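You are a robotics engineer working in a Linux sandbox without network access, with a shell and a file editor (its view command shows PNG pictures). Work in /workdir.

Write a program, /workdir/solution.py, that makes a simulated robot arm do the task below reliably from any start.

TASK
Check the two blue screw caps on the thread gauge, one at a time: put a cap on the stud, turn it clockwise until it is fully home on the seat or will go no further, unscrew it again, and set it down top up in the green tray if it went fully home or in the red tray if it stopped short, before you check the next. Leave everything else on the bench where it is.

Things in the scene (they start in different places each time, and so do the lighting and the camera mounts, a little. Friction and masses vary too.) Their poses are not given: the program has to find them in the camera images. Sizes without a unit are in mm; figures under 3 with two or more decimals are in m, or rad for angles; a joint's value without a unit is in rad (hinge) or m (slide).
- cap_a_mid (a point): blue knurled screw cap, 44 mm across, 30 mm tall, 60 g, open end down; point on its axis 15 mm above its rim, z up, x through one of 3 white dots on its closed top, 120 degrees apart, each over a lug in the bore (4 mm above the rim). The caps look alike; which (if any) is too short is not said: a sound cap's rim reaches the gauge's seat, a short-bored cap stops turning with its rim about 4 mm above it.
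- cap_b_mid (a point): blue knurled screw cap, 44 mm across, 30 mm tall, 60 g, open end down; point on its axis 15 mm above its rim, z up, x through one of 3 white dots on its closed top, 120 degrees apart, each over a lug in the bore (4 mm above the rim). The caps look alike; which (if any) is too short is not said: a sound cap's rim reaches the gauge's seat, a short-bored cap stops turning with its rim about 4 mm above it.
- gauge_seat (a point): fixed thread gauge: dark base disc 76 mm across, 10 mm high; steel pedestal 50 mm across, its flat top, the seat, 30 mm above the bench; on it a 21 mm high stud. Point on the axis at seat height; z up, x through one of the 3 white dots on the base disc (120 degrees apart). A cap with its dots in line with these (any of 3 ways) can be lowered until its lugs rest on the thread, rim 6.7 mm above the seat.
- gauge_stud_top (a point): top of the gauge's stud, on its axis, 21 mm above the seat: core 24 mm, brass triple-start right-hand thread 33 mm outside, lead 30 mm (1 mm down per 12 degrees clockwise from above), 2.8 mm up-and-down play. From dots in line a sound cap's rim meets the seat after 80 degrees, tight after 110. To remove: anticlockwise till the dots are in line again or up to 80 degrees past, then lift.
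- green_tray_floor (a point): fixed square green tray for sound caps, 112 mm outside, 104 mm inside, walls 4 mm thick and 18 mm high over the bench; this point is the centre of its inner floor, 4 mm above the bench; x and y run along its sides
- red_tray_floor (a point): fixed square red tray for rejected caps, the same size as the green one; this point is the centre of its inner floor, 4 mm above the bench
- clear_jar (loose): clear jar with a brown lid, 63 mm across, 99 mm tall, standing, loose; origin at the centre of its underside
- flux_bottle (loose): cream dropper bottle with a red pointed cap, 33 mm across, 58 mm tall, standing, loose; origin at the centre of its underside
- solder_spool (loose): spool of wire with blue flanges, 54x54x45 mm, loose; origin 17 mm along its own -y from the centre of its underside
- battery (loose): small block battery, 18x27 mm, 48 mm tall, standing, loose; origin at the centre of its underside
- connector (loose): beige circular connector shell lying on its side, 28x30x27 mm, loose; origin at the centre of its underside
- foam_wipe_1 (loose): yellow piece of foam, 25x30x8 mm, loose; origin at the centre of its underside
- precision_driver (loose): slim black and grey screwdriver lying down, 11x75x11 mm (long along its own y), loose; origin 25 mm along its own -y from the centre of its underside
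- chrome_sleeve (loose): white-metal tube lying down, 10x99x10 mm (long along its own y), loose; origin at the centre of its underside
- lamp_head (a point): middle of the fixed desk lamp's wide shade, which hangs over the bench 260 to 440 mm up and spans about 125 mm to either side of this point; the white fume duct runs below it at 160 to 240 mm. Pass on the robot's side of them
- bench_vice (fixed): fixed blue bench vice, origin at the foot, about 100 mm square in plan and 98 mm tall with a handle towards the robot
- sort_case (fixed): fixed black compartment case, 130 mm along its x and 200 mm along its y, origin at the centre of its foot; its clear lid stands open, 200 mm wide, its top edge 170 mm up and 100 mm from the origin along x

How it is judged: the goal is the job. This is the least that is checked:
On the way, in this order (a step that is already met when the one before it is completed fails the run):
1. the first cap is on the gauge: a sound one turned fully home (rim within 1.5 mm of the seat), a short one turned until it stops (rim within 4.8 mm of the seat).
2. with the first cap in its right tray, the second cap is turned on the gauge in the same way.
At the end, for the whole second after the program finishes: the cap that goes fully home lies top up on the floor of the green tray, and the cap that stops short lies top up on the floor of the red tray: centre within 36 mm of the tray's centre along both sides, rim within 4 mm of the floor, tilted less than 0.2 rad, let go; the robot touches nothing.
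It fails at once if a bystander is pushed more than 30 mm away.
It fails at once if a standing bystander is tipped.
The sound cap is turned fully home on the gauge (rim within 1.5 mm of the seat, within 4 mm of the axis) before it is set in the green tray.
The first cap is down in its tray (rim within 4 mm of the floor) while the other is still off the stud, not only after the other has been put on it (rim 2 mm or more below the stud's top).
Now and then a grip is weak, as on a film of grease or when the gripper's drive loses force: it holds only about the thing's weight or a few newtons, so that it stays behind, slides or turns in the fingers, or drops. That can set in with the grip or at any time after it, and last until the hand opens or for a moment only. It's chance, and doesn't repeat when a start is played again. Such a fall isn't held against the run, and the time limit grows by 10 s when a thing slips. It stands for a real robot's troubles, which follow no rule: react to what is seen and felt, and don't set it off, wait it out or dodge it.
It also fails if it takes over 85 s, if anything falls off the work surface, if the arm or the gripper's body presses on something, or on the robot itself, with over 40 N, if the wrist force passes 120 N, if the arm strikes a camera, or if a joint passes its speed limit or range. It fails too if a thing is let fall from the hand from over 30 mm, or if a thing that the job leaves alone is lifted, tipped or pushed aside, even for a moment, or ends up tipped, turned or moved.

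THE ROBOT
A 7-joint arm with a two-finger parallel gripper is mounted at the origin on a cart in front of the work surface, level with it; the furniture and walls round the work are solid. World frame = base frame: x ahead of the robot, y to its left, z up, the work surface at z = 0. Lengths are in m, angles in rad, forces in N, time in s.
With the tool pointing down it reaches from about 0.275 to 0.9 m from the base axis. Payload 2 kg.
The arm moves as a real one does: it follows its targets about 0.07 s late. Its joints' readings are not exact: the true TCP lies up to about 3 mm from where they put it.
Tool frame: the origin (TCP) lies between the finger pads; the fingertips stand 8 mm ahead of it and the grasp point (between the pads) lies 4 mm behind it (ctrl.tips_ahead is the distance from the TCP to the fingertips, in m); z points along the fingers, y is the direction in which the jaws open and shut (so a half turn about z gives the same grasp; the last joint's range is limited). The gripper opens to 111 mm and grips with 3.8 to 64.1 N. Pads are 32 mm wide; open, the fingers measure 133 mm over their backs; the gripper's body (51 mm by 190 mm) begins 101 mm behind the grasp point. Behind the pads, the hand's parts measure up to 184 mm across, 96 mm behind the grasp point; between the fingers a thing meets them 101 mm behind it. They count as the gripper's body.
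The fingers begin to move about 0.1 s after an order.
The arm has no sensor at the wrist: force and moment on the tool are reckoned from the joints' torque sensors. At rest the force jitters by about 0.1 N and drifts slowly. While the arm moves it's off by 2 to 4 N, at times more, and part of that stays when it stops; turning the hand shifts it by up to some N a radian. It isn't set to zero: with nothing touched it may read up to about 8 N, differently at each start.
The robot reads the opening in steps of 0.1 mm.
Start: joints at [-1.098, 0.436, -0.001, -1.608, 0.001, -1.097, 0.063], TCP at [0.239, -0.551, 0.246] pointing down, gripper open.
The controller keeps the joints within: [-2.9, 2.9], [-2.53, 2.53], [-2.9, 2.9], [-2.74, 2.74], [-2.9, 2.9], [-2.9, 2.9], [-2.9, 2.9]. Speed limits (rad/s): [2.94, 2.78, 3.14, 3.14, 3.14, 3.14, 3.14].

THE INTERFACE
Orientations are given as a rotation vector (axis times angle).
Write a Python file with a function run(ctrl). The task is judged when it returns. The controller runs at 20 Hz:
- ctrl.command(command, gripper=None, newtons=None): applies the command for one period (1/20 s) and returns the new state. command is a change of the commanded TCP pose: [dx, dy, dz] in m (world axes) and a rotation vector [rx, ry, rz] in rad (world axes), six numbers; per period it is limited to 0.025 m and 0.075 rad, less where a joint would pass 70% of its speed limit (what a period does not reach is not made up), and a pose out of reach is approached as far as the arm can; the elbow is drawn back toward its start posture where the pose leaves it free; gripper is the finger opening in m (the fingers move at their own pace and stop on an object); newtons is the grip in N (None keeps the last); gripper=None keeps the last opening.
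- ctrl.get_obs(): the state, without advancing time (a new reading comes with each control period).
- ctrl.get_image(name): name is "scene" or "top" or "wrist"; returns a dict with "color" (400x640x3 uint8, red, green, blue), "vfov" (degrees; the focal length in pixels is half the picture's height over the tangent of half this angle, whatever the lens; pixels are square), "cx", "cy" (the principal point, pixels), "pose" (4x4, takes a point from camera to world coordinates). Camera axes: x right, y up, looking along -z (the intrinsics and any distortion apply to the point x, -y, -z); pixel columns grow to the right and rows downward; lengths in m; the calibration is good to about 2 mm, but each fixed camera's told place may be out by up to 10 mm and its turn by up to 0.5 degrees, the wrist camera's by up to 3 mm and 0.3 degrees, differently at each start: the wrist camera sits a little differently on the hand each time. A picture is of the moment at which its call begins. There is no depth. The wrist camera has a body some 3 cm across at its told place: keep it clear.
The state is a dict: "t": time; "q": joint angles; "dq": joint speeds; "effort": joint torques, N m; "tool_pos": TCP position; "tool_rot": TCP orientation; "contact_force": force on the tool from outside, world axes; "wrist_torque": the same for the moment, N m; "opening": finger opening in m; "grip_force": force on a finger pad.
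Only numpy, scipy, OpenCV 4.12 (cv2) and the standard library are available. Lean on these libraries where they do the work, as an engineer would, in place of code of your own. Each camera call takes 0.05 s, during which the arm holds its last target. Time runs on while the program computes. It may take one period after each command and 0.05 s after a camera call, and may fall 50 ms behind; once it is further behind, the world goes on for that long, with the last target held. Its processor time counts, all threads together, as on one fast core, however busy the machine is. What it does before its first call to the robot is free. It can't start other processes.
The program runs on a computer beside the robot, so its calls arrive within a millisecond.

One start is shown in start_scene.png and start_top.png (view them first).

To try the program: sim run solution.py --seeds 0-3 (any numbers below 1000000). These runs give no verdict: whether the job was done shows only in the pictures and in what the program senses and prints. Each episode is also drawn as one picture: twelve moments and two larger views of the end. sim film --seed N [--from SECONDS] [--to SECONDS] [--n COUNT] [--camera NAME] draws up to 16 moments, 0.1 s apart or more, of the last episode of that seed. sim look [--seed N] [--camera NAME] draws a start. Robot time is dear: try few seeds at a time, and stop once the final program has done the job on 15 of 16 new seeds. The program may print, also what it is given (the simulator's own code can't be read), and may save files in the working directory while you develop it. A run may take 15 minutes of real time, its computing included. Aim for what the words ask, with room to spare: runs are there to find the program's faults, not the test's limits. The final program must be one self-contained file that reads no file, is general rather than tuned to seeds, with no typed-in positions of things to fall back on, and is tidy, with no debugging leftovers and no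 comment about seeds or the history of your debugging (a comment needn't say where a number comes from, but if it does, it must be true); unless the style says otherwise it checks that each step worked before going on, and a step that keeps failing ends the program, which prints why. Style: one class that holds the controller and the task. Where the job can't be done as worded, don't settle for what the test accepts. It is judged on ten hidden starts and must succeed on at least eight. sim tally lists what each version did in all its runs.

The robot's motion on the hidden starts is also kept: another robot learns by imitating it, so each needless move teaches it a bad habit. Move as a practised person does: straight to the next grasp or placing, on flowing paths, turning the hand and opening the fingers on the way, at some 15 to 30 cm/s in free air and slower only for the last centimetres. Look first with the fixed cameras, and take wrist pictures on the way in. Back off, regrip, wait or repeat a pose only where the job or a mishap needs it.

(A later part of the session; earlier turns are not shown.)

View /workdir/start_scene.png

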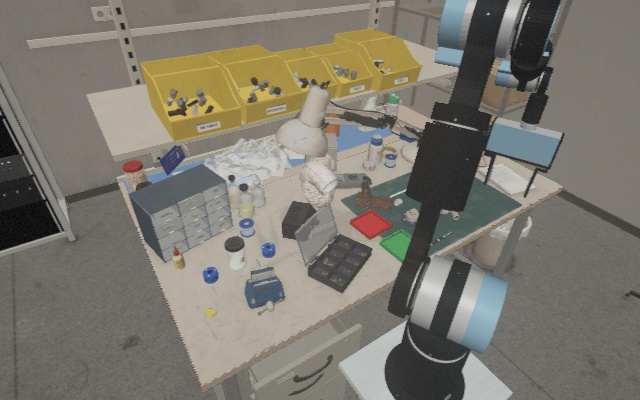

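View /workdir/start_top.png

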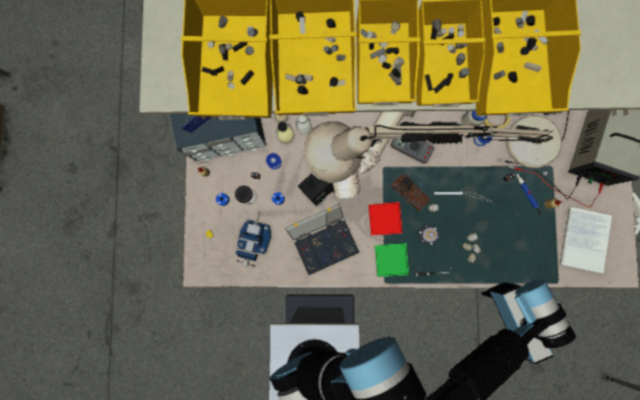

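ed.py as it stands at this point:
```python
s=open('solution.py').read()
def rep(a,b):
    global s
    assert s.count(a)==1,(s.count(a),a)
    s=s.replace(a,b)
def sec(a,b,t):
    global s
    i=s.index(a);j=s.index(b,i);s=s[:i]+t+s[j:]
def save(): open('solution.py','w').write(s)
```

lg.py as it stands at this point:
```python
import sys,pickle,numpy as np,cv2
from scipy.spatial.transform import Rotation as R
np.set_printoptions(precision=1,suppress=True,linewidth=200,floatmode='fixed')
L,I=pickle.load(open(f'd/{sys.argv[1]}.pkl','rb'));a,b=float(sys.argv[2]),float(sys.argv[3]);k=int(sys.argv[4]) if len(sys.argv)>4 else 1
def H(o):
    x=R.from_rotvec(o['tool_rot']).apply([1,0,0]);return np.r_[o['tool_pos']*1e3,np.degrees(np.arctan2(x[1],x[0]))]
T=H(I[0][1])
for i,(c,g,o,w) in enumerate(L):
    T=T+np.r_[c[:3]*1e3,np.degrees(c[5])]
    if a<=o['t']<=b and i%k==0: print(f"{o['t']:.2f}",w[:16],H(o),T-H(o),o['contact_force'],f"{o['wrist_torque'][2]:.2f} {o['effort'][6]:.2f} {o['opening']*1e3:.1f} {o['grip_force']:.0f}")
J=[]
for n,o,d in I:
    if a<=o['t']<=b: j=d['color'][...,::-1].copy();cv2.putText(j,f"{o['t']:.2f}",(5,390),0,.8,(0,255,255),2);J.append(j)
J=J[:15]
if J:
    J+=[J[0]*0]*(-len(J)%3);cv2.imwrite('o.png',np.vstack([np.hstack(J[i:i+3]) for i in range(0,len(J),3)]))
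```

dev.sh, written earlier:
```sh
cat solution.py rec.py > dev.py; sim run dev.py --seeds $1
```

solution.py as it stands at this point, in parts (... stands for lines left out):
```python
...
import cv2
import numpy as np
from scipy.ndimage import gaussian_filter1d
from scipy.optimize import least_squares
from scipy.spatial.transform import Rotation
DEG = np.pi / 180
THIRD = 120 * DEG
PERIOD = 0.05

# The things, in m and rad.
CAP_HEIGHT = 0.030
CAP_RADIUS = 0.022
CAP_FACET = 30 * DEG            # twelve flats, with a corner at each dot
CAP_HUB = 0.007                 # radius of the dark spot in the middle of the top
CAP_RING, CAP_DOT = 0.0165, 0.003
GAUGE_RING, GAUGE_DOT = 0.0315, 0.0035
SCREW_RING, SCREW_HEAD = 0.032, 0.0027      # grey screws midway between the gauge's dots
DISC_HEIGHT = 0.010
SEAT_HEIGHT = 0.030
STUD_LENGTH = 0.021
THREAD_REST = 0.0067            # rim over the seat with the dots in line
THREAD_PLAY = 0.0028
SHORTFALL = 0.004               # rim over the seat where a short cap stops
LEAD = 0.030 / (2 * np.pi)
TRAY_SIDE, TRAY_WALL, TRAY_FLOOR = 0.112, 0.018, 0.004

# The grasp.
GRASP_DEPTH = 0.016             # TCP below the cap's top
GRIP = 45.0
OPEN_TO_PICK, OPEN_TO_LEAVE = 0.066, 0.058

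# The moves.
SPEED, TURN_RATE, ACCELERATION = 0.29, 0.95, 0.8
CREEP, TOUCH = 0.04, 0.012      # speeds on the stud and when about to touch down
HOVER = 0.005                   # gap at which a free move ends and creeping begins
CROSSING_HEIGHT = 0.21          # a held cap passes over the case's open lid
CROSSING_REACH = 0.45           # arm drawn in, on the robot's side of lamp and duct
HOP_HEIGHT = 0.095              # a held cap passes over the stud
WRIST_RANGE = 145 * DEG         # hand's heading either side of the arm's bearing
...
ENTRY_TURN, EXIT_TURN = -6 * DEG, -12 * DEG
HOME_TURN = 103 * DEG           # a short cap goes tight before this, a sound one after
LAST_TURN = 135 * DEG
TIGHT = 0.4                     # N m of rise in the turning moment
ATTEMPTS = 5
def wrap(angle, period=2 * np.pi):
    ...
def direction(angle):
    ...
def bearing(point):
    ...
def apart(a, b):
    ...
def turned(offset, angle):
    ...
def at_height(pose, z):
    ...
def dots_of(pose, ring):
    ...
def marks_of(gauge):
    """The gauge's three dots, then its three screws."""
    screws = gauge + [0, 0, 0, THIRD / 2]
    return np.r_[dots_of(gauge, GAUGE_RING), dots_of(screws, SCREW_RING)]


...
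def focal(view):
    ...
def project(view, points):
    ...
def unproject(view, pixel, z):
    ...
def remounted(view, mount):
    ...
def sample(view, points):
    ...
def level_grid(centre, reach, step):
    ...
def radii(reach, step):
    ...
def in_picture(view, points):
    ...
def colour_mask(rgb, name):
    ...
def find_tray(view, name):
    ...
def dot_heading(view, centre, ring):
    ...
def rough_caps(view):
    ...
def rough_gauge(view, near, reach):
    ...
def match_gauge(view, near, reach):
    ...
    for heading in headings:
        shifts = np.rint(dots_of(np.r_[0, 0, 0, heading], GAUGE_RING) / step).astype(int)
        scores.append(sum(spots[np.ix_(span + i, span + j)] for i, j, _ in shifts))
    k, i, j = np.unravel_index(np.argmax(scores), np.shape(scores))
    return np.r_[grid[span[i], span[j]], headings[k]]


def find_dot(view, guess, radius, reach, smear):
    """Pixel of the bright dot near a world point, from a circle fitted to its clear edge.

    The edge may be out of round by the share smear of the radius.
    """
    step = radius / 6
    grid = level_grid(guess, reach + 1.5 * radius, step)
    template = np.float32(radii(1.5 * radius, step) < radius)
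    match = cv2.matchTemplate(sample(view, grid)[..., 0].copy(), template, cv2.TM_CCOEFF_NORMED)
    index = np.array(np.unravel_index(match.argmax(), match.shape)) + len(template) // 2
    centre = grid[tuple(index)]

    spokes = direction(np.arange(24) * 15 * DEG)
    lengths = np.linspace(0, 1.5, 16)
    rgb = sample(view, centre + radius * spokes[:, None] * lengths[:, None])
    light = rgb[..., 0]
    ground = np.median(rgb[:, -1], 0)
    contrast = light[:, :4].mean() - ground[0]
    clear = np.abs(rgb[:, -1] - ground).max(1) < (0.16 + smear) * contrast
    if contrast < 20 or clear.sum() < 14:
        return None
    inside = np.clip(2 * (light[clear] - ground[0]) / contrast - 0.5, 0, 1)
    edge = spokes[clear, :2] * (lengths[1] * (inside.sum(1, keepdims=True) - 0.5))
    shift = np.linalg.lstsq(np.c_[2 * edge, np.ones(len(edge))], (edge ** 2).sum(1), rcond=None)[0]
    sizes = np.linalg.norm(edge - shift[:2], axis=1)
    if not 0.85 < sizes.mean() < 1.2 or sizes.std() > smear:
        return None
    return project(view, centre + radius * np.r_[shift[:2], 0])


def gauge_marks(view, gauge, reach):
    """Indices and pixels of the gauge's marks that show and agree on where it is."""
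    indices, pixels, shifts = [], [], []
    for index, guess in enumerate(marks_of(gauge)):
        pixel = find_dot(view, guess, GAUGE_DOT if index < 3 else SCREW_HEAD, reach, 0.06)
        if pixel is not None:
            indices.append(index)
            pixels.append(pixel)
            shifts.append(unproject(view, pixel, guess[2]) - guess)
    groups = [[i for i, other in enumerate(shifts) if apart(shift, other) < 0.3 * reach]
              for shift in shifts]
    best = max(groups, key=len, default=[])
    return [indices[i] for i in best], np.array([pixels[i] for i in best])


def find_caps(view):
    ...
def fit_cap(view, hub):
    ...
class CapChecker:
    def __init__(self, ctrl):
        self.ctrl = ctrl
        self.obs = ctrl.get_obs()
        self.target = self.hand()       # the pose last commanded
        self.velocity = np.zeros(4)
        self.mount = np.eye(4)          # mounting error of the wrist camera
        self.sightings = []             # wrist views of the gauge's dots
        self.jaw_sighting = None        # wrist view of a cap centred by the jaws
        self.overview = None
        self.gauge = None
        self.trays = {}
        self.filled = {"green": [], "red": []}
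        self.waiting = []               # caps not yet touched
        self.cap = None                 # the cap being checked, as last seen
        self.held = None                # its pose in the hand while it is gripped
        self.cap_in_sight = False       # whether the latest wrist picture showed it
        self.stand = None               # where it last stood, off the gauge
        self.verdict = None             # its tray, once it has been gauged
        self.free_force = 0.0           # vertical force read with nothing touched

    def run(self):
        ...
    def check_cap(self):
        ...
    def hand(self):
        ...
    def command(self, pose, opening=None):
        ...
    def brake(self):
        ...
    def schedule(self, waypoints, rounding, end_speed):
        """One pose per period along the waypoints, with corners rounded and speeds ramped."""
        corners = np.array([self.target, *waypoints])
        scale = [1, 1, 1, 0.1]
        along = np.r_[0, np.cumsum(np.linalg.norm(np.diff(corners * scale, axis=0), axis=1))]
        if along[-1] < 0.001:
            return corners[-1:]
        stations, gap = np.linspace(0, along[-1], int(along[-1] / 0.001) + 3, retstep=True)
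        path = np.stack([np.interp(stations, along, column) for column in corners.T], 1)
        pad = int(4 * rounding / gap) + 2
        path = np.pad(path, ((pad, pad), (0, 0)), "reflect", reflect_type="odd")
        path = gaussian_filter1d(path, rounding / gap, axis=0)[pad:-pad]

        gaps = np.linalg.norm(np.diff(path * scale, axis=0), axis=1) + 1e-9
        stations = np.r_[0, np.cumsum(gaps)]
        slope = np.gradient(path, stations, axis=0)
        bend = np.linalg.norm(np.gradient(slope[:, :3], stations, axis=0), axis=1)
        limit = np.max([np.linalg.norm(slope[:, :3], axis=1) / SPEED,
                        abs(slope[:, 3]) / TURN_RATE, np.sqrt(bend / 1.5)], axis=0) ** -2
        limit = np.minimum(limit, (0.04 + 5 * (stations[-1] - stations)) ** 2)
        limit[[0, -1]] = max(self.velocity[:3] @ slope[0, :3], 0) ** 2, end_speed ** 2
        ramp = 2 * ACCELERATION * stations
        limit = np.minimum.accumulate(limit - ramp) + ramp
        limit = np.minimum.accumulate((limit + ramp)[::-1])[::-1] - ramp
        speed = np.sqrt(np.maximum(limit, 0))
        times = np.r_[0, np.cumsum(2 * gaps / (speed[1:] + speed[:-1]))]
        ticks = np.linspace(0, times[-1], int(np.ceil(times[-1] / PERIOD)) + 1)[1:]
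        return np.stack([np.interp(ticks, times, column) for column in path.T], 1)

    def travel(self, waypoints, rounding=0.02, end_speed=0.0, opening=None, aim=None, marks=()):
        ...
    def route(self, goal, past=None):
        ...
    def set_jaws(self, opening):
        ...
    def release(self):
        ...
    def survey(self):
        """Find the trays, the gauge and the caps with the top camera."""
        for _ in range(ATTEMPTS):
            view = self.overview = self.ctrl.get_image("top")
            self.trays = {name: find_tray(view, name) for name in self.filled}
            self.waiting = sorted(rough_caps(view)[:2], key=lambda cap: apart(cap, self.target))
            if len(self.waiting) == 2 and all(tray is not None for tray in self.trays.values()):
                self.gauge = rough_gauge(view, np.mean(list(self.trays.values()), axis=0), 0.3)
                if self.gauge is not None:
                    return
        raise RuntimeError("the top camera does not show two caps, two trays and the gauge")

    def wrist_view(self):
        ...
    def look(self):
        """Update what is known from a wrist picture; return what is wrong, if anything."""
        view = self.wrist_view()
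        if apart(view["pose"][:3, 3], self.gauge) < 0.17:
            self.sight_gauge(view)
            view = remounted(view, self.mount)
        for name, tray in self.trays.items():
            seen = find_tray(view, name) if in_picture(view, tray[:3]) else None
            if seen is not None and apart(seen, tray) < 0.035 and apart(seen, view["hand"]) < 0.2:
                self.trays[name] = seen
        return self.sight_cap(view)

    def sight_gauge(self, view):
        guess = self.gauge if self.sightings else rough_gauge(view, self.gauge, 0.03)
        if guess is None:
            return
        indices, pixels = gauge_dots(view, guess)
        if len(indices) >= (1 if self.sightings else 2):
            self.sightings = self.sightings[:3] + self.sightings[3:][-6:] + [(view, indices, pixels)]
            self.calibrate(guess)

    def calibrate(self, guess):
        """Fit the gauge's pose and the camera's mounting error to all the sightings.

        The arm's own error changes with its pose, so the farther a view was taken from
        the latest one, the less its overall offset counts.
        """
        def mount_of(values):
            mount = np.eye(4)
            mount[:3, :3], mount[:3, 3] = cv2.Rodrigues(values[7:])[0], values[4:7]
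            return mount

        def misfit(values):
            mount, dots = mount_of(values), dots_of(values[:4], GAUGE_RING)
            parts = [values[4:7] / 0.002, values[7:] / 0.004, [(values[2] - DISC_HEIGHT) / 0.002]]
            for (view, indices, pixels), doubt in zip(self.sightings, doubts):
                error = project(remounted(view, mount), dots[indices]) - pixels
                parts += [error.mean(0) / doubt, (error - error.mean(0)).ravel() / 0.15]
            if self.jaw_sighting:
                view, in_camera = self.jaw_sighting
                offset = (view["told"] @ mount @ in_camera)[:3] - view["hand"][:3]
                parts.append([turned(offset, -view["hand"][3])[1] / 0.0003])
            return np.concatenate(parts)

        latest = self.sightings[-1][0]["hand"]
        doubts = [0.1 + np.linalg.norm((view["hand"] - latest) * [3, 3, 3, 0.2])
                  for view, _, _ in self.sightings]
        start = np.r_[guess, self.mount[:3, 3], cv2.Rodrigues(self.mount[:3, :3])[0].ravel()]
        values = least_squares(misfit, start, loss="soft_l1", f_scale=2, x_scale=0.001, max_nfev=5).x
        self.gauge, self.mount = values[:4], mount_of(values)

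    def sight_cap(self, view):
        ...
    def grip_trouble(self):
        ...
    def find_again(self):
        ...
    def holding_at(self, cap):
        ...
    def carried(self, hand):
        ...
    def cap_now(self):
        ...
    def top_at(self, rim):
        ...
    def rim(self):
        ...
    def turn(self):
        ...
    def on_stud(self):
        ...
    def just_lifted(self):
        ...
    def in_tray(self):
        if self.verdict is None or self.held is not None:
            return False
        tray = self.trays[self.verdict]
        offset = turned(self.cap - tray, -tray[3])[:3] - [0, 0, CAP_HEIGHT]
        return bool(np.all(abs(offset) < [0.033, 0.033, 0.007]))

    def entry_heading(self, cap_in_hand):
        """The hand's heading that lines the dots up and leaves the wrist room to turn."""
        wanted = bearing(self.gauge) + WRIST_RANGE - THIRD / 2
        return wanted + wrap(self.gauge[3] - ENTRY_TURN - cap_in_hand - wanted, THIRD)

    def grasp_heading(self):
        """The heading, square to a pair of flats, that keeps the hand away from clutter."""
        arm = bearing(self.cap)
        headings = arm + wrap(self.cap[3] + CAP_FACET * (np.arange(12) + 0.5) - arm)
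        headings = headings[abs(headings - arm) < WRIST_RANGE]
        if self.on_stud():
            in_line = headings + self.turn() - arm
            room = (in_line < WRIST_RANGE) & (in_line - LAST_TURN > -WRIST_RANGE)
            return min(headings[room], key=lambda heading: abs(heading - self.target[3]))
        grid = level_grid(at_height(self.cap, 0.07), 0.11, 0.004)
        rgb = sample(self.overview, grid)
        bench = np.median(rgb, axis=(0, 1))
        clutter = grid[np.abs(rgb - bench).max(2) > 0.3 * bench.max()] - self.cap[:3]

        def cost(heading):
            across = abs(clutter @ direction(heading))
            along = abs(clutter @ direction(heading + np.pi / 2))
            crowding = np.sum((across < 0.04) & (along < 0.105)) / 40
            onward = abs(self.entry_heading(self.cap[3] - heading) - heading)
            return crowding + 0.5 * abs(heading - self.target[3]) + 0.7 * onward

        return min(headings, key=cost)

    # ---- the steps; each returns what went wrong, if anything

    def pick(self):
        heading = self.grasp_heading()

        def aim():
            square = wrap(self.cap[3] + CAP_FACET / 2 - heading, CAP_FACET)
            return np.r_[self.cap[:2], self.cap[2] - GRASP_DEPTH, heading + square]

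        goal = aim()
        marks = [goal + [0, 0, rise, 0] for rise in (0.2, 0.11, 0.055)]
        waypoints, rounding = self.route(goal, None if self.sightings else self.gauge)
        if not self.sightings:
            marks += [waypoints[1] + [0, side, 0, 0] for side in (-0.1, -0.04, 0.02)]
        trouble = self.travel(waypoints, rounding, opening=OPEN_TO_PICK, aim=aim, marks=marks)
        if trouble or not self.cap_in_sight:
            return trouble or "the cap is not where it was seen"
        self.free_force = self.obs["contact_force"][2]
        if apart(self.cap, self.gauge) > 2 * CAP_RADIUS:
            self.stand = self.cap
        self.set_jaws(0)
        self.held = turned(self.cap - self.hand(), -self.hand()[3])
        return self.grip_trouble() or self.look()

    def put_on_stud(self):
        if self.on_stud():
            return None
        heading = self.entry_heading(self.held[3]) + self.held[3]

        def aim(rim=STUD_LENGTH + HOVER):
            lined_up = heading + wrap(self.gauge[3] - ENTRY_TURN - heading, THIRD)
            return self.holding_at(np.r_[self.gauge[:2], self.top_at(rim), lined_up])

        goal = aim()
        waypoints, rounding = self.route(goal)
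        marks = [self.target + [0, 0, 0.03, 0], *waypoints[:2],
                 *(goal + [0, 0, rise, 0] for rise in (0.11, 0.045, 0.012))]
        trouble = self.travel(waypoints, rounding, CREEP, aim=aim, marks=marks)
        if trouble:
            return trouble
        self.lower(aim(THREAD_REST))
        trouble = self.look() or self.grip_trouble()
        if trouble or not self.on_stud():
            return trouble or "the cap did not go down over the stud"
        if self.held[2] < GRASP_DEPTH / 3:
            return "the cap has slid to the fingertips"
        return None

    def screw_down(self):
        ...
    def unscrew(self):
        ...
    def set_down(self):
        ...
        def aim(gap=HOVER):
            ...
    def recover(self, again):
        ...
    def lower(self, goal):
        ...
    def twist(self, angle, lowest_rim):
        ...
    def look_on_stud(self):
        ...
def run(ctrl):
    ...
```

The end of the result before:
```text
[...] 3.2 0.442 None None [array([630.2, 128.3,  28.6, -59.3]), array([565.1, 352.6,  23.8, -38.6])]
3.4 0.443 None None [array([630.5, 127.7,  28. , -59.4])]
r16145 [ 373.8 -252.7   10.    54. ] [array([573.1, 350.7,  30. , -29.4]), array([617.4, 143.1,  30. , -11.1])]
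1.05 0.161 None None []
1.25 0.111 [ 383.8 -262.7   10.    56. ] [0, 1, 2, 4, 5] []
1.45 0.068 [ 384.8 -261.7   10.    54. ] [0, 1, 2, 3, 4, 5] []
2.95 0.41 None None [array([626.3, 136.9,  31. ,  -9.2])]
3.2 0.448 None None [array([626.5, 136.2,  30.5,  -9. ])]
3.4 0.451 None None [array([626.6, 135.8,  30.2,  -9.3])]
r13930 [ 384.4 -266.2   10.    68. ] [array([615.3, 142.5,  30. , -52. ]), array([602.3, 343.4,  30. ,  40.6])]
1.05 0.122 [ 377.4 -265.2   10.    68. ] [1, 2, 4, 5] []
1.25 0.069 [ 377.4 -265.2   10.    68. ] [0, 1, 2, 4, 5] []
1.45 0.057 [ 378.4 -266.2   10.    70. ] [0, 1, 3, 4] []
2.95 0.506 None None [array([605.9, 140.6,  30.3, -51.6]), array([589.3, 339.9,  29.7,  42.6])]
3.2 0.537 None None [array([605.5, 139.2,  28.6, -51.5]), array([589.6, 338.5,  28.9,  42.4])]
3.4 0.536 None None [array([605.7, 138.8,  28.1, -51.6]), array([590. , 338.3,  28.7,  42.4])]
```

```bash
cd /workdir; python3 - <<'E'
from ed import *
rep("SCREW_RING, SCREW_HEAD = 0.032, 0.0027      # grey screws midway between the gauge's dots","SCREW_HEAD, SCREW_RISE = 0.0027, 0.0017     # grey screws midway between the gauge's dots")
rep('gauge + [0, 0, 0, THIRD / 2]','gauge + [0, 0, SCREW_RISE, THIRD / 2]');rep('SCREW_RING','GAUGE_RING')
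sec('def gauge_marks','    best = max(groups','''def gauge_marks(view, gauge):
    """Indices and pixels of the gauge's marks that show and agree on where it is."""
    indices, pixels, shifts = [], [], []
    for index, guess in enumerate(marks_of(gauge)):
        pixel = find_dot(view, guess, GAUGE_DOT if index < 3 else SCREW_HEAD, 0.008, 0.06)
        if pixel is None:
            continue
        point = unproject(view, pixel, guess[2])
        on_cap = colour_mask(sample(view, level_grid(point, 0.005, 0.001)), "blue").mean() > 0.2
        if not on_cap:
            indices.append(index)
            pixels.append(pixel)
            shifts.append(point - guess)
    groups = [[i for i, other in enumerate(shifts) if apart(shift, other) < 0.0025]
              for shift in shifts]
''')
sec('    def sight_gauge','        """Fit the gauge','''    def sight_gauge(self, view):
        if not self.sightings and self.held is None:
            rough = rough_gauge(view, self.gauge, 0.03)
            self.gauge = self.gauge if rough is None else rough
        indices, pixels = gauge_marks(view, self.gauge)
        if len(indices) >= 2:
            del self.sightings[2:-7]
            self.sightings.append((view, indices, pixels))
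            self.calibrate()

    def calibrate(self):
''')
rep('mount, dots = mount_of(values), dots_of(values[:4], GAUGE_RING)','mount, marks = mount_of(values), marks_of(values[:4])');rep('dots[indices]','marks[indices]')
rep('np.r_[guess, self.mount','np.r_[self.gauge, self.mount')
rep('least_squares(misfit, start, loss="soft_l1", f_scale=2, x_scale=0.001, max_nfev=5).x','least_squares(misfit, start, x_scale=0.001, max_nfev=2).x')
rep('self.gauge) < 0.17:','self.gauge) < 0.13:')
rep("wrist views of the gauge's dots","wrist views of the gauge's marks")
rep('(0.04 + 5 *','(0.04 + 3.5 *')
rep('axis=0), 0.3)','axis=0), 0.24)')
rep('''        wanted = bearing(self.gauge) + WRIST_RANGE - THIRD / 2
''','''        wanted = self.working_heading()
''')
rep('    def entry_heading','''    def working_heading(self):
        """Middle of the hand's headings from which a full clockwise turn can start."""
        return bearing(self.gauge) + WRIST_RANGE - THIRD / 2

    def entry_heading''')
sec('        grid = level_grid(at_height(self.cap, 0.07)','        return min(headings, key=cost)','''        fingers = crowding(self.overview, at_height(self.cap, 0.02), headings, 0.025, 0.05)
        body = crowding(self.overview, at_height(self.cap, 0.1), headings, 0.045, 0.13)
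        onward = abs(self.entry_heading(self.cap[3] - headings) - headings)
        astray = np.maximum(abs(headings - self.working_heading()) - CAP_FACET, 0)
''')
rep('return min(headings, key=cost)','return headings[np.argmin(15 * fingers + 30 * body + 0.7 * onward + 12 * astray)]')
rep('def find_dot','''def crowding(view, centre, headings, half_width, half_length):
    """For each heading, the share of the hand's footprint that is not bare bench."""
    grid = level_grid(centre, 0.14, 0.004)
    rgb = sample(view, grid)
    bench = np.median(rgb[radii(0.14, 0.004) < 0.07], axis=0)
    clutter = np.clip(10 * np.abs(rgb - bench).max(2) / bench.max() - 1, 0, 1)
    across = abs((grid - centre[:3]) @ direction(headings).T)
    along = abs((grid - centre[:3]) @ direction(headings + np.pi / 2).T)
    under = (across < half_width) & (along < half_length)
    return (clutter[..., None] * under).sum((0, 1)) / under.sum((0, 1))


def find_dot''')
sec('        marks = [goal + [0, 0, rise, 0] for rise in (0.2','        trouble = self.travel(waypoints, rounding, opening','''        marks = [goal + [0, 0, rise, 0] for rise in (0.15, 0.09, 0.04)]
        first_trip = self.stand is None and apart(self.target, goal) > 0.3
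        waypoints, rounding = self.route(goal, self.gauge if first_trip else None)
        if first_trip:
            marks.append(self.gauge[:3] - CAMERA_AHEAD * direction(waypoints[1][3]))
''')
rep('''        if trouble or not self.cap_in_sight:
''','''        if not (trouble or self.cap_in_sight):
            self.look()
        if trouble or not self.cap_in_sight:
''')
rep('return np.r_[self.cap[:2], self.cap[2] - GRASP_DEPTH, heading + square]','top = max(self.cap[2], CAP_HEIGHT)\n            return np.r_[self.cap[:2], top - GRASP_DEPTH, heading + square]')
rep('GRIP = 45.0\n','GRIP = 45.0\nCAMERA_AHEAD = 0.072            # wrist camera from the TCP along the heading\n')
rep('''        self.lower(aim(THREAD_REST))''','''        if not self.sightings:
            return "the marks on the gauge do not show"
        self.lower(aim(THREAD_REST))''')
rep('(0.11, 0.045, 0.012)','(0.08, 0.035, 0.008)')
save()
E
sh dev.sh 11,15,1,3
```

```text
seed 11: ran (31.95 s)
  peaks (forces smoothed over 0.04 s; joint_speed as a share of its limit): {'wrist_N': 32.34, 'joint_speed': 0.46}
  printed:
      # pick 4.2 hand [599.3 126.   15.   46.1] held [  -0.6   -0.3   14.  -105.1] rim -31.0 off 372.4 mnt [0. 0. 0.] 0
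      # put_on_stud 8.0 hand [ 521.9 -245.9   51.    55. ] held [  -1.3   -0.1   15.4 -105.1] rim 7.3 off 0.3 mnt [ 0.5 -0.3  0.9] 4
    10.6 s: stopped after 126 degrees with the rim 0.1 mm over the seat: green tray
      # screw_down 10.6 hand [ 522.  -242.8   44.3  -77.3] held [   2.7    0.    15.  -105.1] rim 0.1 off 2.3 mnt [-0.   2.9  1.5] 7
      # set_down 14.8 hand [ 490.1 -389.5   19.    85. ] held None 2.5 23.9 29.2 -15.7
      # pick 19.6 hand [586.7 355.2  14.8  65.9] held [ -0.1  -0.3  14.8 -15.1] rim -29.8 off 602.4 mnt [0.9 2.5 1.4] 10
      # put_on_stud 24.1 hand [ 523.6 -244.1   50.8   84.6] held [  0.5   0.3  15.6 -15.1] rim 7.3 off 0.2 mnt [1.  3.8 2. ] 10
    26.1 s: stopped after 84 degrees with the rim 4.5 mm over the seat: red tray
      # screw_down 26.1 hand [ 523.9 -243.7   48.    -5.7] held [  0.3  -0.   15.6 -15. ] rim 4.5 off 0.2 mnt [1.  3.5 1.9] 10
      # set_down 29.8 hand [ 378.2 -231.2   18.3   91.6] held None -0.9 24.5 29.9 165.4
    log r90373 weak [] gaps []
seed 15: ran (15.55 s)
  peaks (forces smoothed over 0.04 s; joint_speed as a share of its limit): {'wrist_N': 27.58, 'joint_speed': 0.44}
  printed:
      # pick 4.2 hand [630.7 127.6  14.9  45.6] held [ 0.1  3.4 17.2 15. ] rim -27.9 off 365.1 mnt [0. 0. 0.] 0
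      # put_on_stud 8.2 hand [ 536.1 -237.    51.1   56.9] held [-0.1 -0.  16.1 15.1] rim 6.4 off 1.2 mnt [ 2.8  0.2 -0.8] 3
    10.1 s: stopped after 84 degrees with the rim 3.7 mm over the seat: red tray
      # screw_down 10.1 hand [ 536.9 -236.4   48.1  -33.4] held [ 1.  -0.1 16.4 15.2] rim 3.7 off 1.6 mnt [ 2.6  1.1 -0.6] 5
      # set_down 13.2 hand [ 388.7 -245.    28.8   97.3] held [ 1.1 -0.1 16.9 15. ] -1.2 21.6 85.4 194.5
    13.2 s: the hand met something
      # set_down 14.1 hand [ 387.  -242.8   24.7   97.2] held [-0.7 -0.3 15.1 15. ] -1.8 21.9 65.8 195.1
    14.1 s: the hand met something
    Stopped: the way back with the cap is blocked
    log r62563 weak [] gaps []
seed 1: ran (33.05 s)
  peaks (forces smoothed over 0.04 s; joint_speed as a share of its limit): {'wrist_N': 23.86, 'joint_speed': 0.36}
  printed:
      # pick 4.2 hand [622.7 132.1  14.9  65.8] held [ -0.4   2.8  15.  -74.8] rim -30.9 off 461.0 mnt [-0.   0.2 -0.7] 1
      # put_on_stud 8.3 hand [ 382.6 -267.2   50.8   15.6] held [  1.4   0.   15.4 -74.8] rim 5.9 off 0.6 mnt [2.  1.8 0. ] 5
    11.1 s: stopped after 126 degrees with the rim -0.3 mm over the seat: green tray
      # screw_down 11.1 hand [ 384.1 -265.2   44.1 -116.8] held [  1.6  -0.   15.7 -74.7] rim -0.3 off 0.3 mnt [2.1 1.6 0.2] 8
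      # set_down 15.5 hand [ 448.4 -426.7   18.3    0. ] held None -24.6 -0.1 29.5 -73.9
      # pick 20.4 hand [580.9 340.6  14.8  74.2] held [   0.1   -0.    15.5 -105.1] rim -29.8 off 638.8 mnt [2.5 1.9 0.2] 10
      # put_on_stud 25.1 hand [ 383.7 -266.9   50.8   45.4] held [  -0.1    0.3   15.6 -104.8] rim 6.0 off 0.5 mnt [ 2.4  2.  -0.1] 10
    27.1 s: stopped after 86 degrees with the rim 3.2 mm over the seat: red tray
      # screw_down 27.1 hand [ 383.6 -266.6   47.9  -46.4] held [   0.    -0.2   15.6 -104.7] rim 3.2 off 0.2 mnt [2.6 1.8 0. ] 10
      # set_down 30.9 hand [ 533.  -207.2   18.6   91.4] held None -0.0 24.4 29.7 75.3
    log r16145 weak [] gaps []
seed 3: ran (33.25 s)
  peaks (forces smoothed over 0.04 s; joint_speed as a share of its limit): {'wrist_N': 34.11, 'joint_speed': 0.38}
  printed:
      # pick 4.2 hand [615.9 148.3  15.3  58.7] held [ -0.1   0.6  15.1 -75. ] rim -30.7 off 570.4 mnt [-0.   0.2 -1.1] 1
      # put_on_stud 8.9 hand [ 465.9 -406.    51.6   43.2] held [  1.7  -0.1  15.6 -75. ] rim 6.2 off 0.5 mnt [ 0.2  2.2 -0.4] 5
    11.5 s: stopped after 127 degrees with the rim -0.8 mm over the seat: green tray
      # screw_down 11.5 hand [ 466.  -404.5   44.5  -89.2] held [  0.6  -0.1  15.5 -75.1] rim -0.8 off 0.2 mnt [-0.   0.8 -0.6] 8
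      # set_down 16.0 hand [ 369.8 -261.2   18.6    7.8] held None -23.9 -3.1 30.2 14.7
      # pick 20.2 hand [563.1 344.3  15.4  56.4] held [  0.7  -0.1  15.4 -45. ] rim -29.9 off 756.6 mnt [ 0.6  1.4 -0.5] 10
      # put_on_stud 25.4 hand [ 465.5 -405.8   51.4   12.9] held [  0.9  -0.1  15.7 -44.9] rim 6.2 off 0.5 mnt [ 0.3  1.5 -0.5] 10
    27.3 s: stopped after 86 degrees with the rim 3.5 mm over the seat: red tray
      # screw_down 27.3 hand [ 466.  -404.8   48.5  -78.9] held [  0.8  -0.1  15.6 -44.8] rim 3.5 off 0.2 mnt [ 0.1  1.2 -0.4] 10
      # set_down 31.1 hand [ 504.7 -244.3   18.8    8.4] held None -24.9 -3.3 30.4 45.1
    log r61779 weak [] gaps []
seed 1 drawn, picture: /workdir/pics/film_16_1.png
seed 3 drawn, picture: /workdir/pics/film_16_3.png
seed 11 drawn, picture: /workdir/pics/film_16_11.png
seed 15 drawn, picture: /workdir/pics/film_16_15.png
4 run
```

```bash
cd /workdir; cat > t5.py <<'E'
from solution import *
import pickle,sys
np.set_printoptions(precision=1,suppress=True,linewidth=200)
U=np.array([1e3,1e3,1e3,1/DEG]);f=lambda p:None if p is None else p*U
for n in sys.argv[1:]:
    L,I=pickle.load(open(f'd/{n}.pkl','rb'));print(n)
    for k,o,v in I:
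        a,b=find_tray(v,'green'),find_tray(v,'red')
        if (a is not None or b is not None) and o['t']<16.5: print(k,round(o['t'],2),o['tool_pos']*1e3,f(a),f(b))
E
python3 t5.py r62563 r61779 r90373; python3 lg.py r62563 7.3 15.6 1 | tail -n 75 | cut -c1-130
```

View /workdir/o.png

```text
r62563
top 0.0 [ 238.6 -550.5  246.5] [ 470.2 -398.9    4.    -2.7] [ 388.  -271.1    4.   -83.8]
wrist 1.65 [ 400.9 -199.7  213.8] None [ 391.5 -266.7    4.   -82.9]
wrist 10.05 [ 536.9 -236.4   48.1] [ 474.9 -398.4    4.    -1.9] None
r61779
top 0.0 [ 238.6 -550.5  246.5] [ 390.8 -271.4    4.   -82.6] [ 528.1 -253.1    4.   -81.7]
wrist 1.05 [ 314.7 -351.7  218.6] [ 392.8 -255.3    4.   -81.9] [ 530.4 -236.5    4.   -81.3]
wrist 7.45 [ 464.9 -399.4  171.6] [ 390.5 -257.9    4.   -81.9] [ 527.5 -239.3    4.   -81.3]
wrist 7.65 [ 466.3 -405.1  119.4] [ 390.5 -258.     4.   -82. ] [ 527.5 -239.6    4.   -81.3]
wrist 7.9 [ 466.5 -405.8   86. ] [ 390.5 -258.2    4.   -82.1] [ 527.  -239.9    4.   -81.3]
wrist 8.9 [ 465.9 -406.    51.6] [ 390.5 -258.2    4.   -82.1] None
wrist 9.9 [ 464.9 -404.2   48.7] None [ 528.  -238.3    4.   -81.3]
wrist 12.25 [ 465.2 -403.8   45.6] None [ 528.5 -237.8    4.   -81.3]
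wrist 12.95 [ 465.  -404.6   49.9] None [ 527.5 -239.2    4.   -81.3]
wrist 13.45 [ 465.8 -405.    52.9] [ 390.2 -258.5    4.   -82.1] None
wrist 14.4 [ 422.1 -341.7   96.4] [ 391.4 -258.1    4.   -82. ] [ 528.2 -239.8    4.   -81.3]
wrist 14.95 [ 372.  -262.2   75.8] [ 393.5 -257.2    4.   -81.9] None
wrist 16.0 [ 369.8 -261.2   18.6] [ 393.4 -257.5    4.   -81.9] None
r90373
top 0.0 [ 238.6 -550.5  246.4] [ 468.1 -413.5    4.    -6.1] [ 363.8 -256.2    4.   -90. ]
wrist 1.55 [ 388.9 -227.3  214.8] [ 485.  -406.7    4.    -5.4] [ 378.2 -251.7    4.   -89.4]
wrist 9.9 [ 522.4 -244.3   44.4] [ 482.2 -407.8    4.    -6.3] None
wrist 11.25 [ 522.1 -244.9   45.2] [ 485.1 -409.7    4.    -5. ] None
10.20 twist<unscrew [ 537.2 -236.6   48.1  -29.0] [-0.7 -0.4  0.3  4.6] [-1.6  6.4 23.6] 0.06 -0.09 43.7 45
10.25 twist<unscrew [ 537.5 -236.6   48.2  -25.2] [-1.1 -0.5  0.6  4.8] [-2.3  2.1 16.2] 0.03 -0.11 43.7 45
10.30 twist<unscrew [ 537.7 -236.5   48.3  -21.2] [-1.3 -0.6  0.7  4.8] [-2.4 -0.2  5.9] 0.04 -0.10 43.7 45
10.35 twist<unscrew [ 537.5 -236.4   48.3  -17.3] [-1.1 -0.8  0.7  4.9] [-2.1 -0.4  1.2] 0.02 -0.10 43.7 45
10.40 twist<unscrew [ 536.8 -236.5   48.3  -13.4] [-0.4 -0.8  0.7  5.0] [-2.6  0.3  2.0] 0.12 -0.01 43.7 45
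10.45 twist<unscrew [ 536.4 -236.9   48.3   -9.4] [-0.1 -0.4  0.7  5.0] [-2.4 -0.9  2.4] 0.00 -0.12 43.7 45
10.50 twist<unscrew [ 536.3 -237.2   48.3   -5.4] [ 0.1 -0.1  0.7  5.0] [-3.1 -0.4  3.9] 0.14 0.03 43.7 45
10.55 twist<unscrew [ 536.2 -237.5   48.3   -1.4] [0.1 0.1 0.7 5.0] [-3.3 -0.2  4.6] 0.21 0.08 43.7 45
10.60 twist<unscrew [ 536.2 -237.7   48.4    2.6] [0.1 0.1 0.6 5.0] [-2.5 -1.2  4.8] 0.08 -0.04 43.7 45
10.65 twist<unscrew [ 536.3 -237.8   48.4    6.6] [0.1 0.2 1.0 5.0] [-3.2 -1.7  3.4] 0.11 -0.01 43.7 45
10.70 twist<unscrew [ 536.1 -237.7   48.4   10.6] [0.2 0.1 1.3 5.1] [-2.7 -2.0  0.7] 0.08 -0.04 43.7 45
10.75 twist<unscrew [ 535.8 -237.5   48.5   14.6] [ 0.6 -0.2  1.5  5.1] [-3.7 -1.3  0.8] 0.23 0.10 43.7 45
10.80 twist<unscrew [ 535.6 -237.4   48.7   18.6] [ 0.8 -0.3  1.7  5.1] [-4.4 -0.7  0.7] 0.40 0.28 43.7 45
10.90 twist<unscrew [ 535.8 -237.4   49.4   23.7] [ 0.6 -0.4  1.3  3.9] [-4.5 -1.1  0.9] 0.42 0.24 43.7 45
10.95 twist<unscrew [ 535.8 -238.2   49.7   26.8] [0.6 0.3 1.3 4.8] [-2.1  1.2  1.8] 0.45 0.29 43.7 45
11.00 twist<unscrew [ 536.0 -238.0   49.7   30.6] [0.5 0.0 1.6 5.0] [-4.9 -1.6  1.7] 0.49 0.37 43.7 45
11.05 twist<unscrew [ 535.9 -237.6   49.8   34.6] [ 0.6 -0.5  1.9  5.0] [-4.8 -2.5  1.9] 0.54 0.41 43.7 45
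11.10 twist<unscrew [ 536.1 -237.4   50.1   38.6] [ 0.4 -0.7  1.9  5.0] [-3.8 -2.8  1.9] 0.46 0.33 43.7 45
11.15 twist<unscrew [ 536.2 -237.5   50.6   42.6] [ 0.4 -0.7  1.7  5.0] [-4.1 -3.4  1.4] 0.47 0.33 43.7 45
11.20 twist<unscrew [ 536.2 -237.8   51.0   46.6] [ 0.5 -0.4  1.7  5.0] [-3.9 -3.1  1.4] 0.48 0.35 43.7 45
11.25 twist<unscrew [ 536.1 -238.1   51.4   50.6] [ 0.5 -0.2  1.6  5.1] [-4.2 -3.7  1.5] 0.54 0.41 43.7 45
11.30 twist<unscrew [ 536.2 -238.3   51.7   54.6] [ 0.5 -0.1  1.6  5.1] [-4.3 -4.0  1.2] 0.60 0.48 43.7 45
11.35 twist<unscrew [ 536.5 -238.4   52.0   58.5] [ 0.3 -0.0  1.7  5.1] [-4.0 -4.4  1.1] 0.63 0.49 43.7 45
11.40 twist<unscrew [ 536.6 -238.4   52.3   62.5] [ 0.2 -0.0  1.7  5.1] [-3.6 -4.6  0.6] 0.62 0.50 43.7 45
11.45 unscrew<check_ca [ 536.8 -238.3   52.6   65.9] [ 0.1 -0.1  1.4  1.7] [-3.6 -4.5  0.3] 0.67 0.65 43.7 45
11.55 unscrew<check_ca [ 536.5 -238.7   53.1   67.4] [0.4 0.2 3.9 0.3] [-2.0 -1.5 -0.3] 0.64 0.54 43.7 45
11.60 unscrew<check_ca [ 535.5 -238.5   54.1   67.5] [1.3 0.0 5.9 0.1] [-1.8 -2.6 -0.8] 0.64 0.55 43.7 45
11.65 unscrew<check_ca [ 535.3 -238.2   56.6   67.5] [ 1.5 -0.3  6.4  0.1] [-2.8 -3.1 -0.3] 0.64 0.55 43.7 45
11.70 unscrew<check_ca [ 535.4 -238.1   60.2   67.6] [ 1.4 -0.3  5.8  0.0] [-3.9 -4.2  0.5] 0.64 0.56 43.7 45
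11.75 unscrew<check_ca [ 535.8 -238.2   64.1   67.6] [ 1.0 -0.2  4.9 -0.0] [-3.2 -4.1  0.7] 0.56 0.47 43.7 45
11.80 unscrew<check_ca [ 536.4 -238.3   68.0   67.7] [ 0.4 -0.1  4.0 -0.0] [-2.9 -4.2  0.5] 0.55 0.47 43.7 45
11.85 travel<set_down [ 536.8 -238.3   71.7   67.7] [-0.9 -0.2  4.0  0.1] [-2.9 -4.2  0.5] 0.58 0.48 43.7 45
11.90 travel<set_down [ 536.4 -238.2   75.2   67.9] [-2.2 -0.3  5.8  0.3] [-2.6 -4.1  0.6] 0.55 0.45 43.7 45
11.95 travel<set_down [ 534.9 -237.9   79.3   68.2] [-4.4 -0.7  8.0  0.6] [-3.0 -4.3  0.1] 0.63 0.52 43.7 45
12.00 travel<set_down [ 532.4 -237.8   84.7   69.0] [-8.2 -1.1  7.1  1.1] [-2.7 -4.0  1.1] 0.68 0.56 43.7 45
12.05 travel<set_down [ 527.7 -238.4   90.1   70.2] [-12.5  -0.8   4.0   1.8] [-2.5 -3.5  1.4] 0.72 0.58 43.7 45
12.10 travel<set_down [ 519.9 -238.9   94.1   71.8] [-15.8  -0.6   0.8   2.3] [-2.7 -4.4  2.4] 0.77 0.63 43.7 45
12.15 travel<set_down [ 509.5 -239.1   96.1   73.9] [-18.2  -0.8  -1.1   2.8] [-2.6 -4.8  2.2] 0.72 0.57 43.7 45
12.20 travel<set_down [ 496.8 -239.2   96.5   76.3] [-18.9  -1.2  -1.5   3.1] [-2.2 -4.5  2.8] 0.62 0.48 43.7 45
12.25 travel<set_down [ 482.6 -239.6   96.3   79.1] [-24.7  -1.5  -1.3   4.2] [-2.0 -4.4  1.3] 0.73 0.55 43.7 45
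12.35 travel<set_down [ 453.6 -240.7   96.6   83.4] [-15.5  -1.0  -1.6   3.8] [-3.6 -3.3  2.5] 0.60 0.37 43.7 45
12.40 travel<set_down [ 443.6 -241.9   96.6   86.4] [-18.6  -0.2  -1.8   3.5] [-1.3 -3.6  2.2] 0.60 0.49 43.7 45
12.45 travel<set_down [ 430.1 -242.2   96.1   89.1] [-16.8  -0.4  -1.7   3.0] [-2.7 -3.7  0.6] 0.64 0.53 43.7 45
12.50 travel<set_down [ 416.2 -242.3   95.7   91.4] [-12.5  -0.5  -3.0   2.7] [-4.7 -4.8  1.6] 0.83 0.73 43.7 45
12.55 travel<set_down [ 405.1 -243.2   95.0   93.3] [-8.6  0.1 -6.1  2.2] [-4.8 -5.6  1.8] 0.78 0.70 43.7 45
12.60 travel<set_down [ 397.6 -244.0   93.1   94.8] [ -5.7   0.8 -10.3   1.7] [-4.3 -5.1  3.2] 0.75 0.67 43.7 45
12.65 travel<set_down [ 393.3 -244.8   88.9   95.8] [ -3.8   1.5 -15.4   1.1] [-3.9 -5.0  3.3] 0.77 0.70 43.7 45
12.70 travel<set_down [ 391.2 -245.8   82.0   96.4] [ -2.5   2.4 -18.3   0.7] [-3.7 -5.8  2.8] 0.89 0.82 43.7 45
12.75 travel<set_down [ 390.3 -246.3   72.5   96.6] [ -1.8   2.9 -20.5   0.5] [-3.1 -5.0  2.6] 0.77 0.68 43.7 45
12.85 travel<set_down [ 387.7 -244.3   52.6   96.9] [  0.8   0.8 -10.1   0.2] [-3.7 -5.2  0.3] 0.81 0.91 43.7 45
12.90 travel<set_down [ 387.9 -243.5   45.7   97.0] [ 0.6 -0.1 -8.1  0.1] [-3.1 -4.5  1.3] 0.80 0.87 43.7 45
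12.95 travel<set_down [ 388.8 -243.4   39.5   97.1] [-0.3 -0.1 -6.2  0.1] [-3.1 -4.6  1.1] 0.85 0.74 43.7 45
13.00 travel<set_down [ 388.8 -243.6   34.6   97.1] [-0.3  0.0 -4.8 -0.0] [-2.9 -4.7  1.1] 0.79 0.71 43.7 45
13.05 travel<set_down [ 388.7 -244.1   31.0   97.2] [-0.2  0.5 -4.2 -0.1] [-4.7 -7.6 31.7] 0.78 0.71 43.7 45
13.10 travel<set_down [ 388.9 -244.9   28.8   97.3] [-0.2  0.9  2.2 -0.1] [-2.2 -8.0  4.5] 0.73 0.64 43.7 45
13.15 travel<set_down [ 388.7 -245.0   28.8   97.3] [ 0.1  1.0  2.2 -0.1] [ -2.5 -11.5  -0.0] 0.74 0.65 43.7 45
13.25 travel<set_down [ 388.7 -244.6   30.9   97.2] [ 0.1  0.5  1.1 -0.0] [-2.8 -5.4  1.4] 0.80 0.70 43.7 45
13.30 travel<set_down [ 388.4 -243.8   31.8   97.3] [ 0.4 -0.3  3.0 -0.0] [-2.4 -5.0  0.4] 0.79 0.69 43.7 45
13.35 travel<set_down [ 387.9 -243.3   33.5   97.3] [ 0.9 -0.8  6.0 -0.1] [-3.1 -5.6 -0.4] 0.87 0.79 43.7 45
13.40 travel<set_down [ 387.3 -243.0   37.0   97.3] [ 1.5 -1.0  8.8 -0.0] [-3.6 -4.8 -0.5] 0.84 0.76 43.7 45
13.45 travel<set_down [ 387.1 -243.0   42.4   97.2] [ 1.6 -0.9  8.6 -0.0] [-3.2 -4.7 -0.1] 0.77 0.68 43.7 45
13.50 travel<set_down [ 387.9 -243.5   48.9   97.2] [ 0.7 -0.1  5.5 -0.0] [-3.2 -3.9  0.4] 0.70 0.61 43.7 45
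13.55 travel<set_down [ 389.3 -244.2   54.7   97.2] [-1.0  1.7 -0.3 -0.0] [-3.2 -4.0  1.9] 0.71 0.62 43.7 45
13.65 travel<set_down [ 390.6 -244.3   58.3   97.1] [-2.5  2.4 -8.8  0.0] [-4.1 -4.4  2.4] 0.88 0.79 43.7 45
13.70 travel<set_down [ 391.1 -244.0   55.6   97.1] [ -3.0   2.2 -11.6  -0.0] [-4.2 -5.1  2.5] 0.97 0.87 43.7 45
13.75 travel<set_down [ 391.1 -243.6   49.9   97.1] [ -3.0   1.8 -10.8  -0.0] [-3.3 -5.2  1.9] 0.92 0.83 43.7 45
13.80 travel<set_down [ 389.8 -242.7   42.7   97.1] [-1.7  1.0 -7.7 -0.0] [-2.3 -5.2  1.0] 0.76 0.67 43.7 45
13.85 travel<set_down [ 388.0 -241.7   35.8   97.1] [ 0.1 -0.1 -4.4 -0.0] [-3.7 -4.7  0.3] 0.86 0.78 43.7 45
13.90 travel<set_down [ 386.7 -241.0   30.3   97.1] [ 1.4 -0.8 -1.8 -0.0] [-4.6 -4.2  6.0] 0.85 0.79 43.7 45
13.95 travel<set_down [ 386.9 -241.9   27.0   97.2] [ 1.2  0.2 -1.0 -0.1] [-5.4 -7.1 29.9] 0.90 0.80 43.7 45
14.00 travel<set_down [ 387.0 -242.6   25.1   97.2] [-0.1  0.7  1.9  0.0] [-4.2 -7.9 29.7] 0.84 0.75 43.7 45
14.05 travel<set_down [ 387.0 -242.8   24.7   97.2] [-0.1  0.9  2.3  0.0] [-2.7 -5.6 26.2] 0.79 0.71 43.7 45
14.15 travel<recover [ 387.0 -242.7   25.3   97.2] [-0.1  0.7  2.7 -0.0] [-3.7 -7.1  6.9] 0.83 0.75 43.7 45
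14.20 travel<recover [ 387.0 -242.5   25.5   97.2] [ 0.0 -0.2 -0.2 -0.0] [-3.0 -6.1  4.3] 0.84 0.76 43.7 45
14.25 travel<recover [ 387.0 -242.6   25.2   97.2] [ 0.0 -0.1  0.2 -0.0] [-2.6 -4.3 15.9] 0.82 0.73 43.7 45
```

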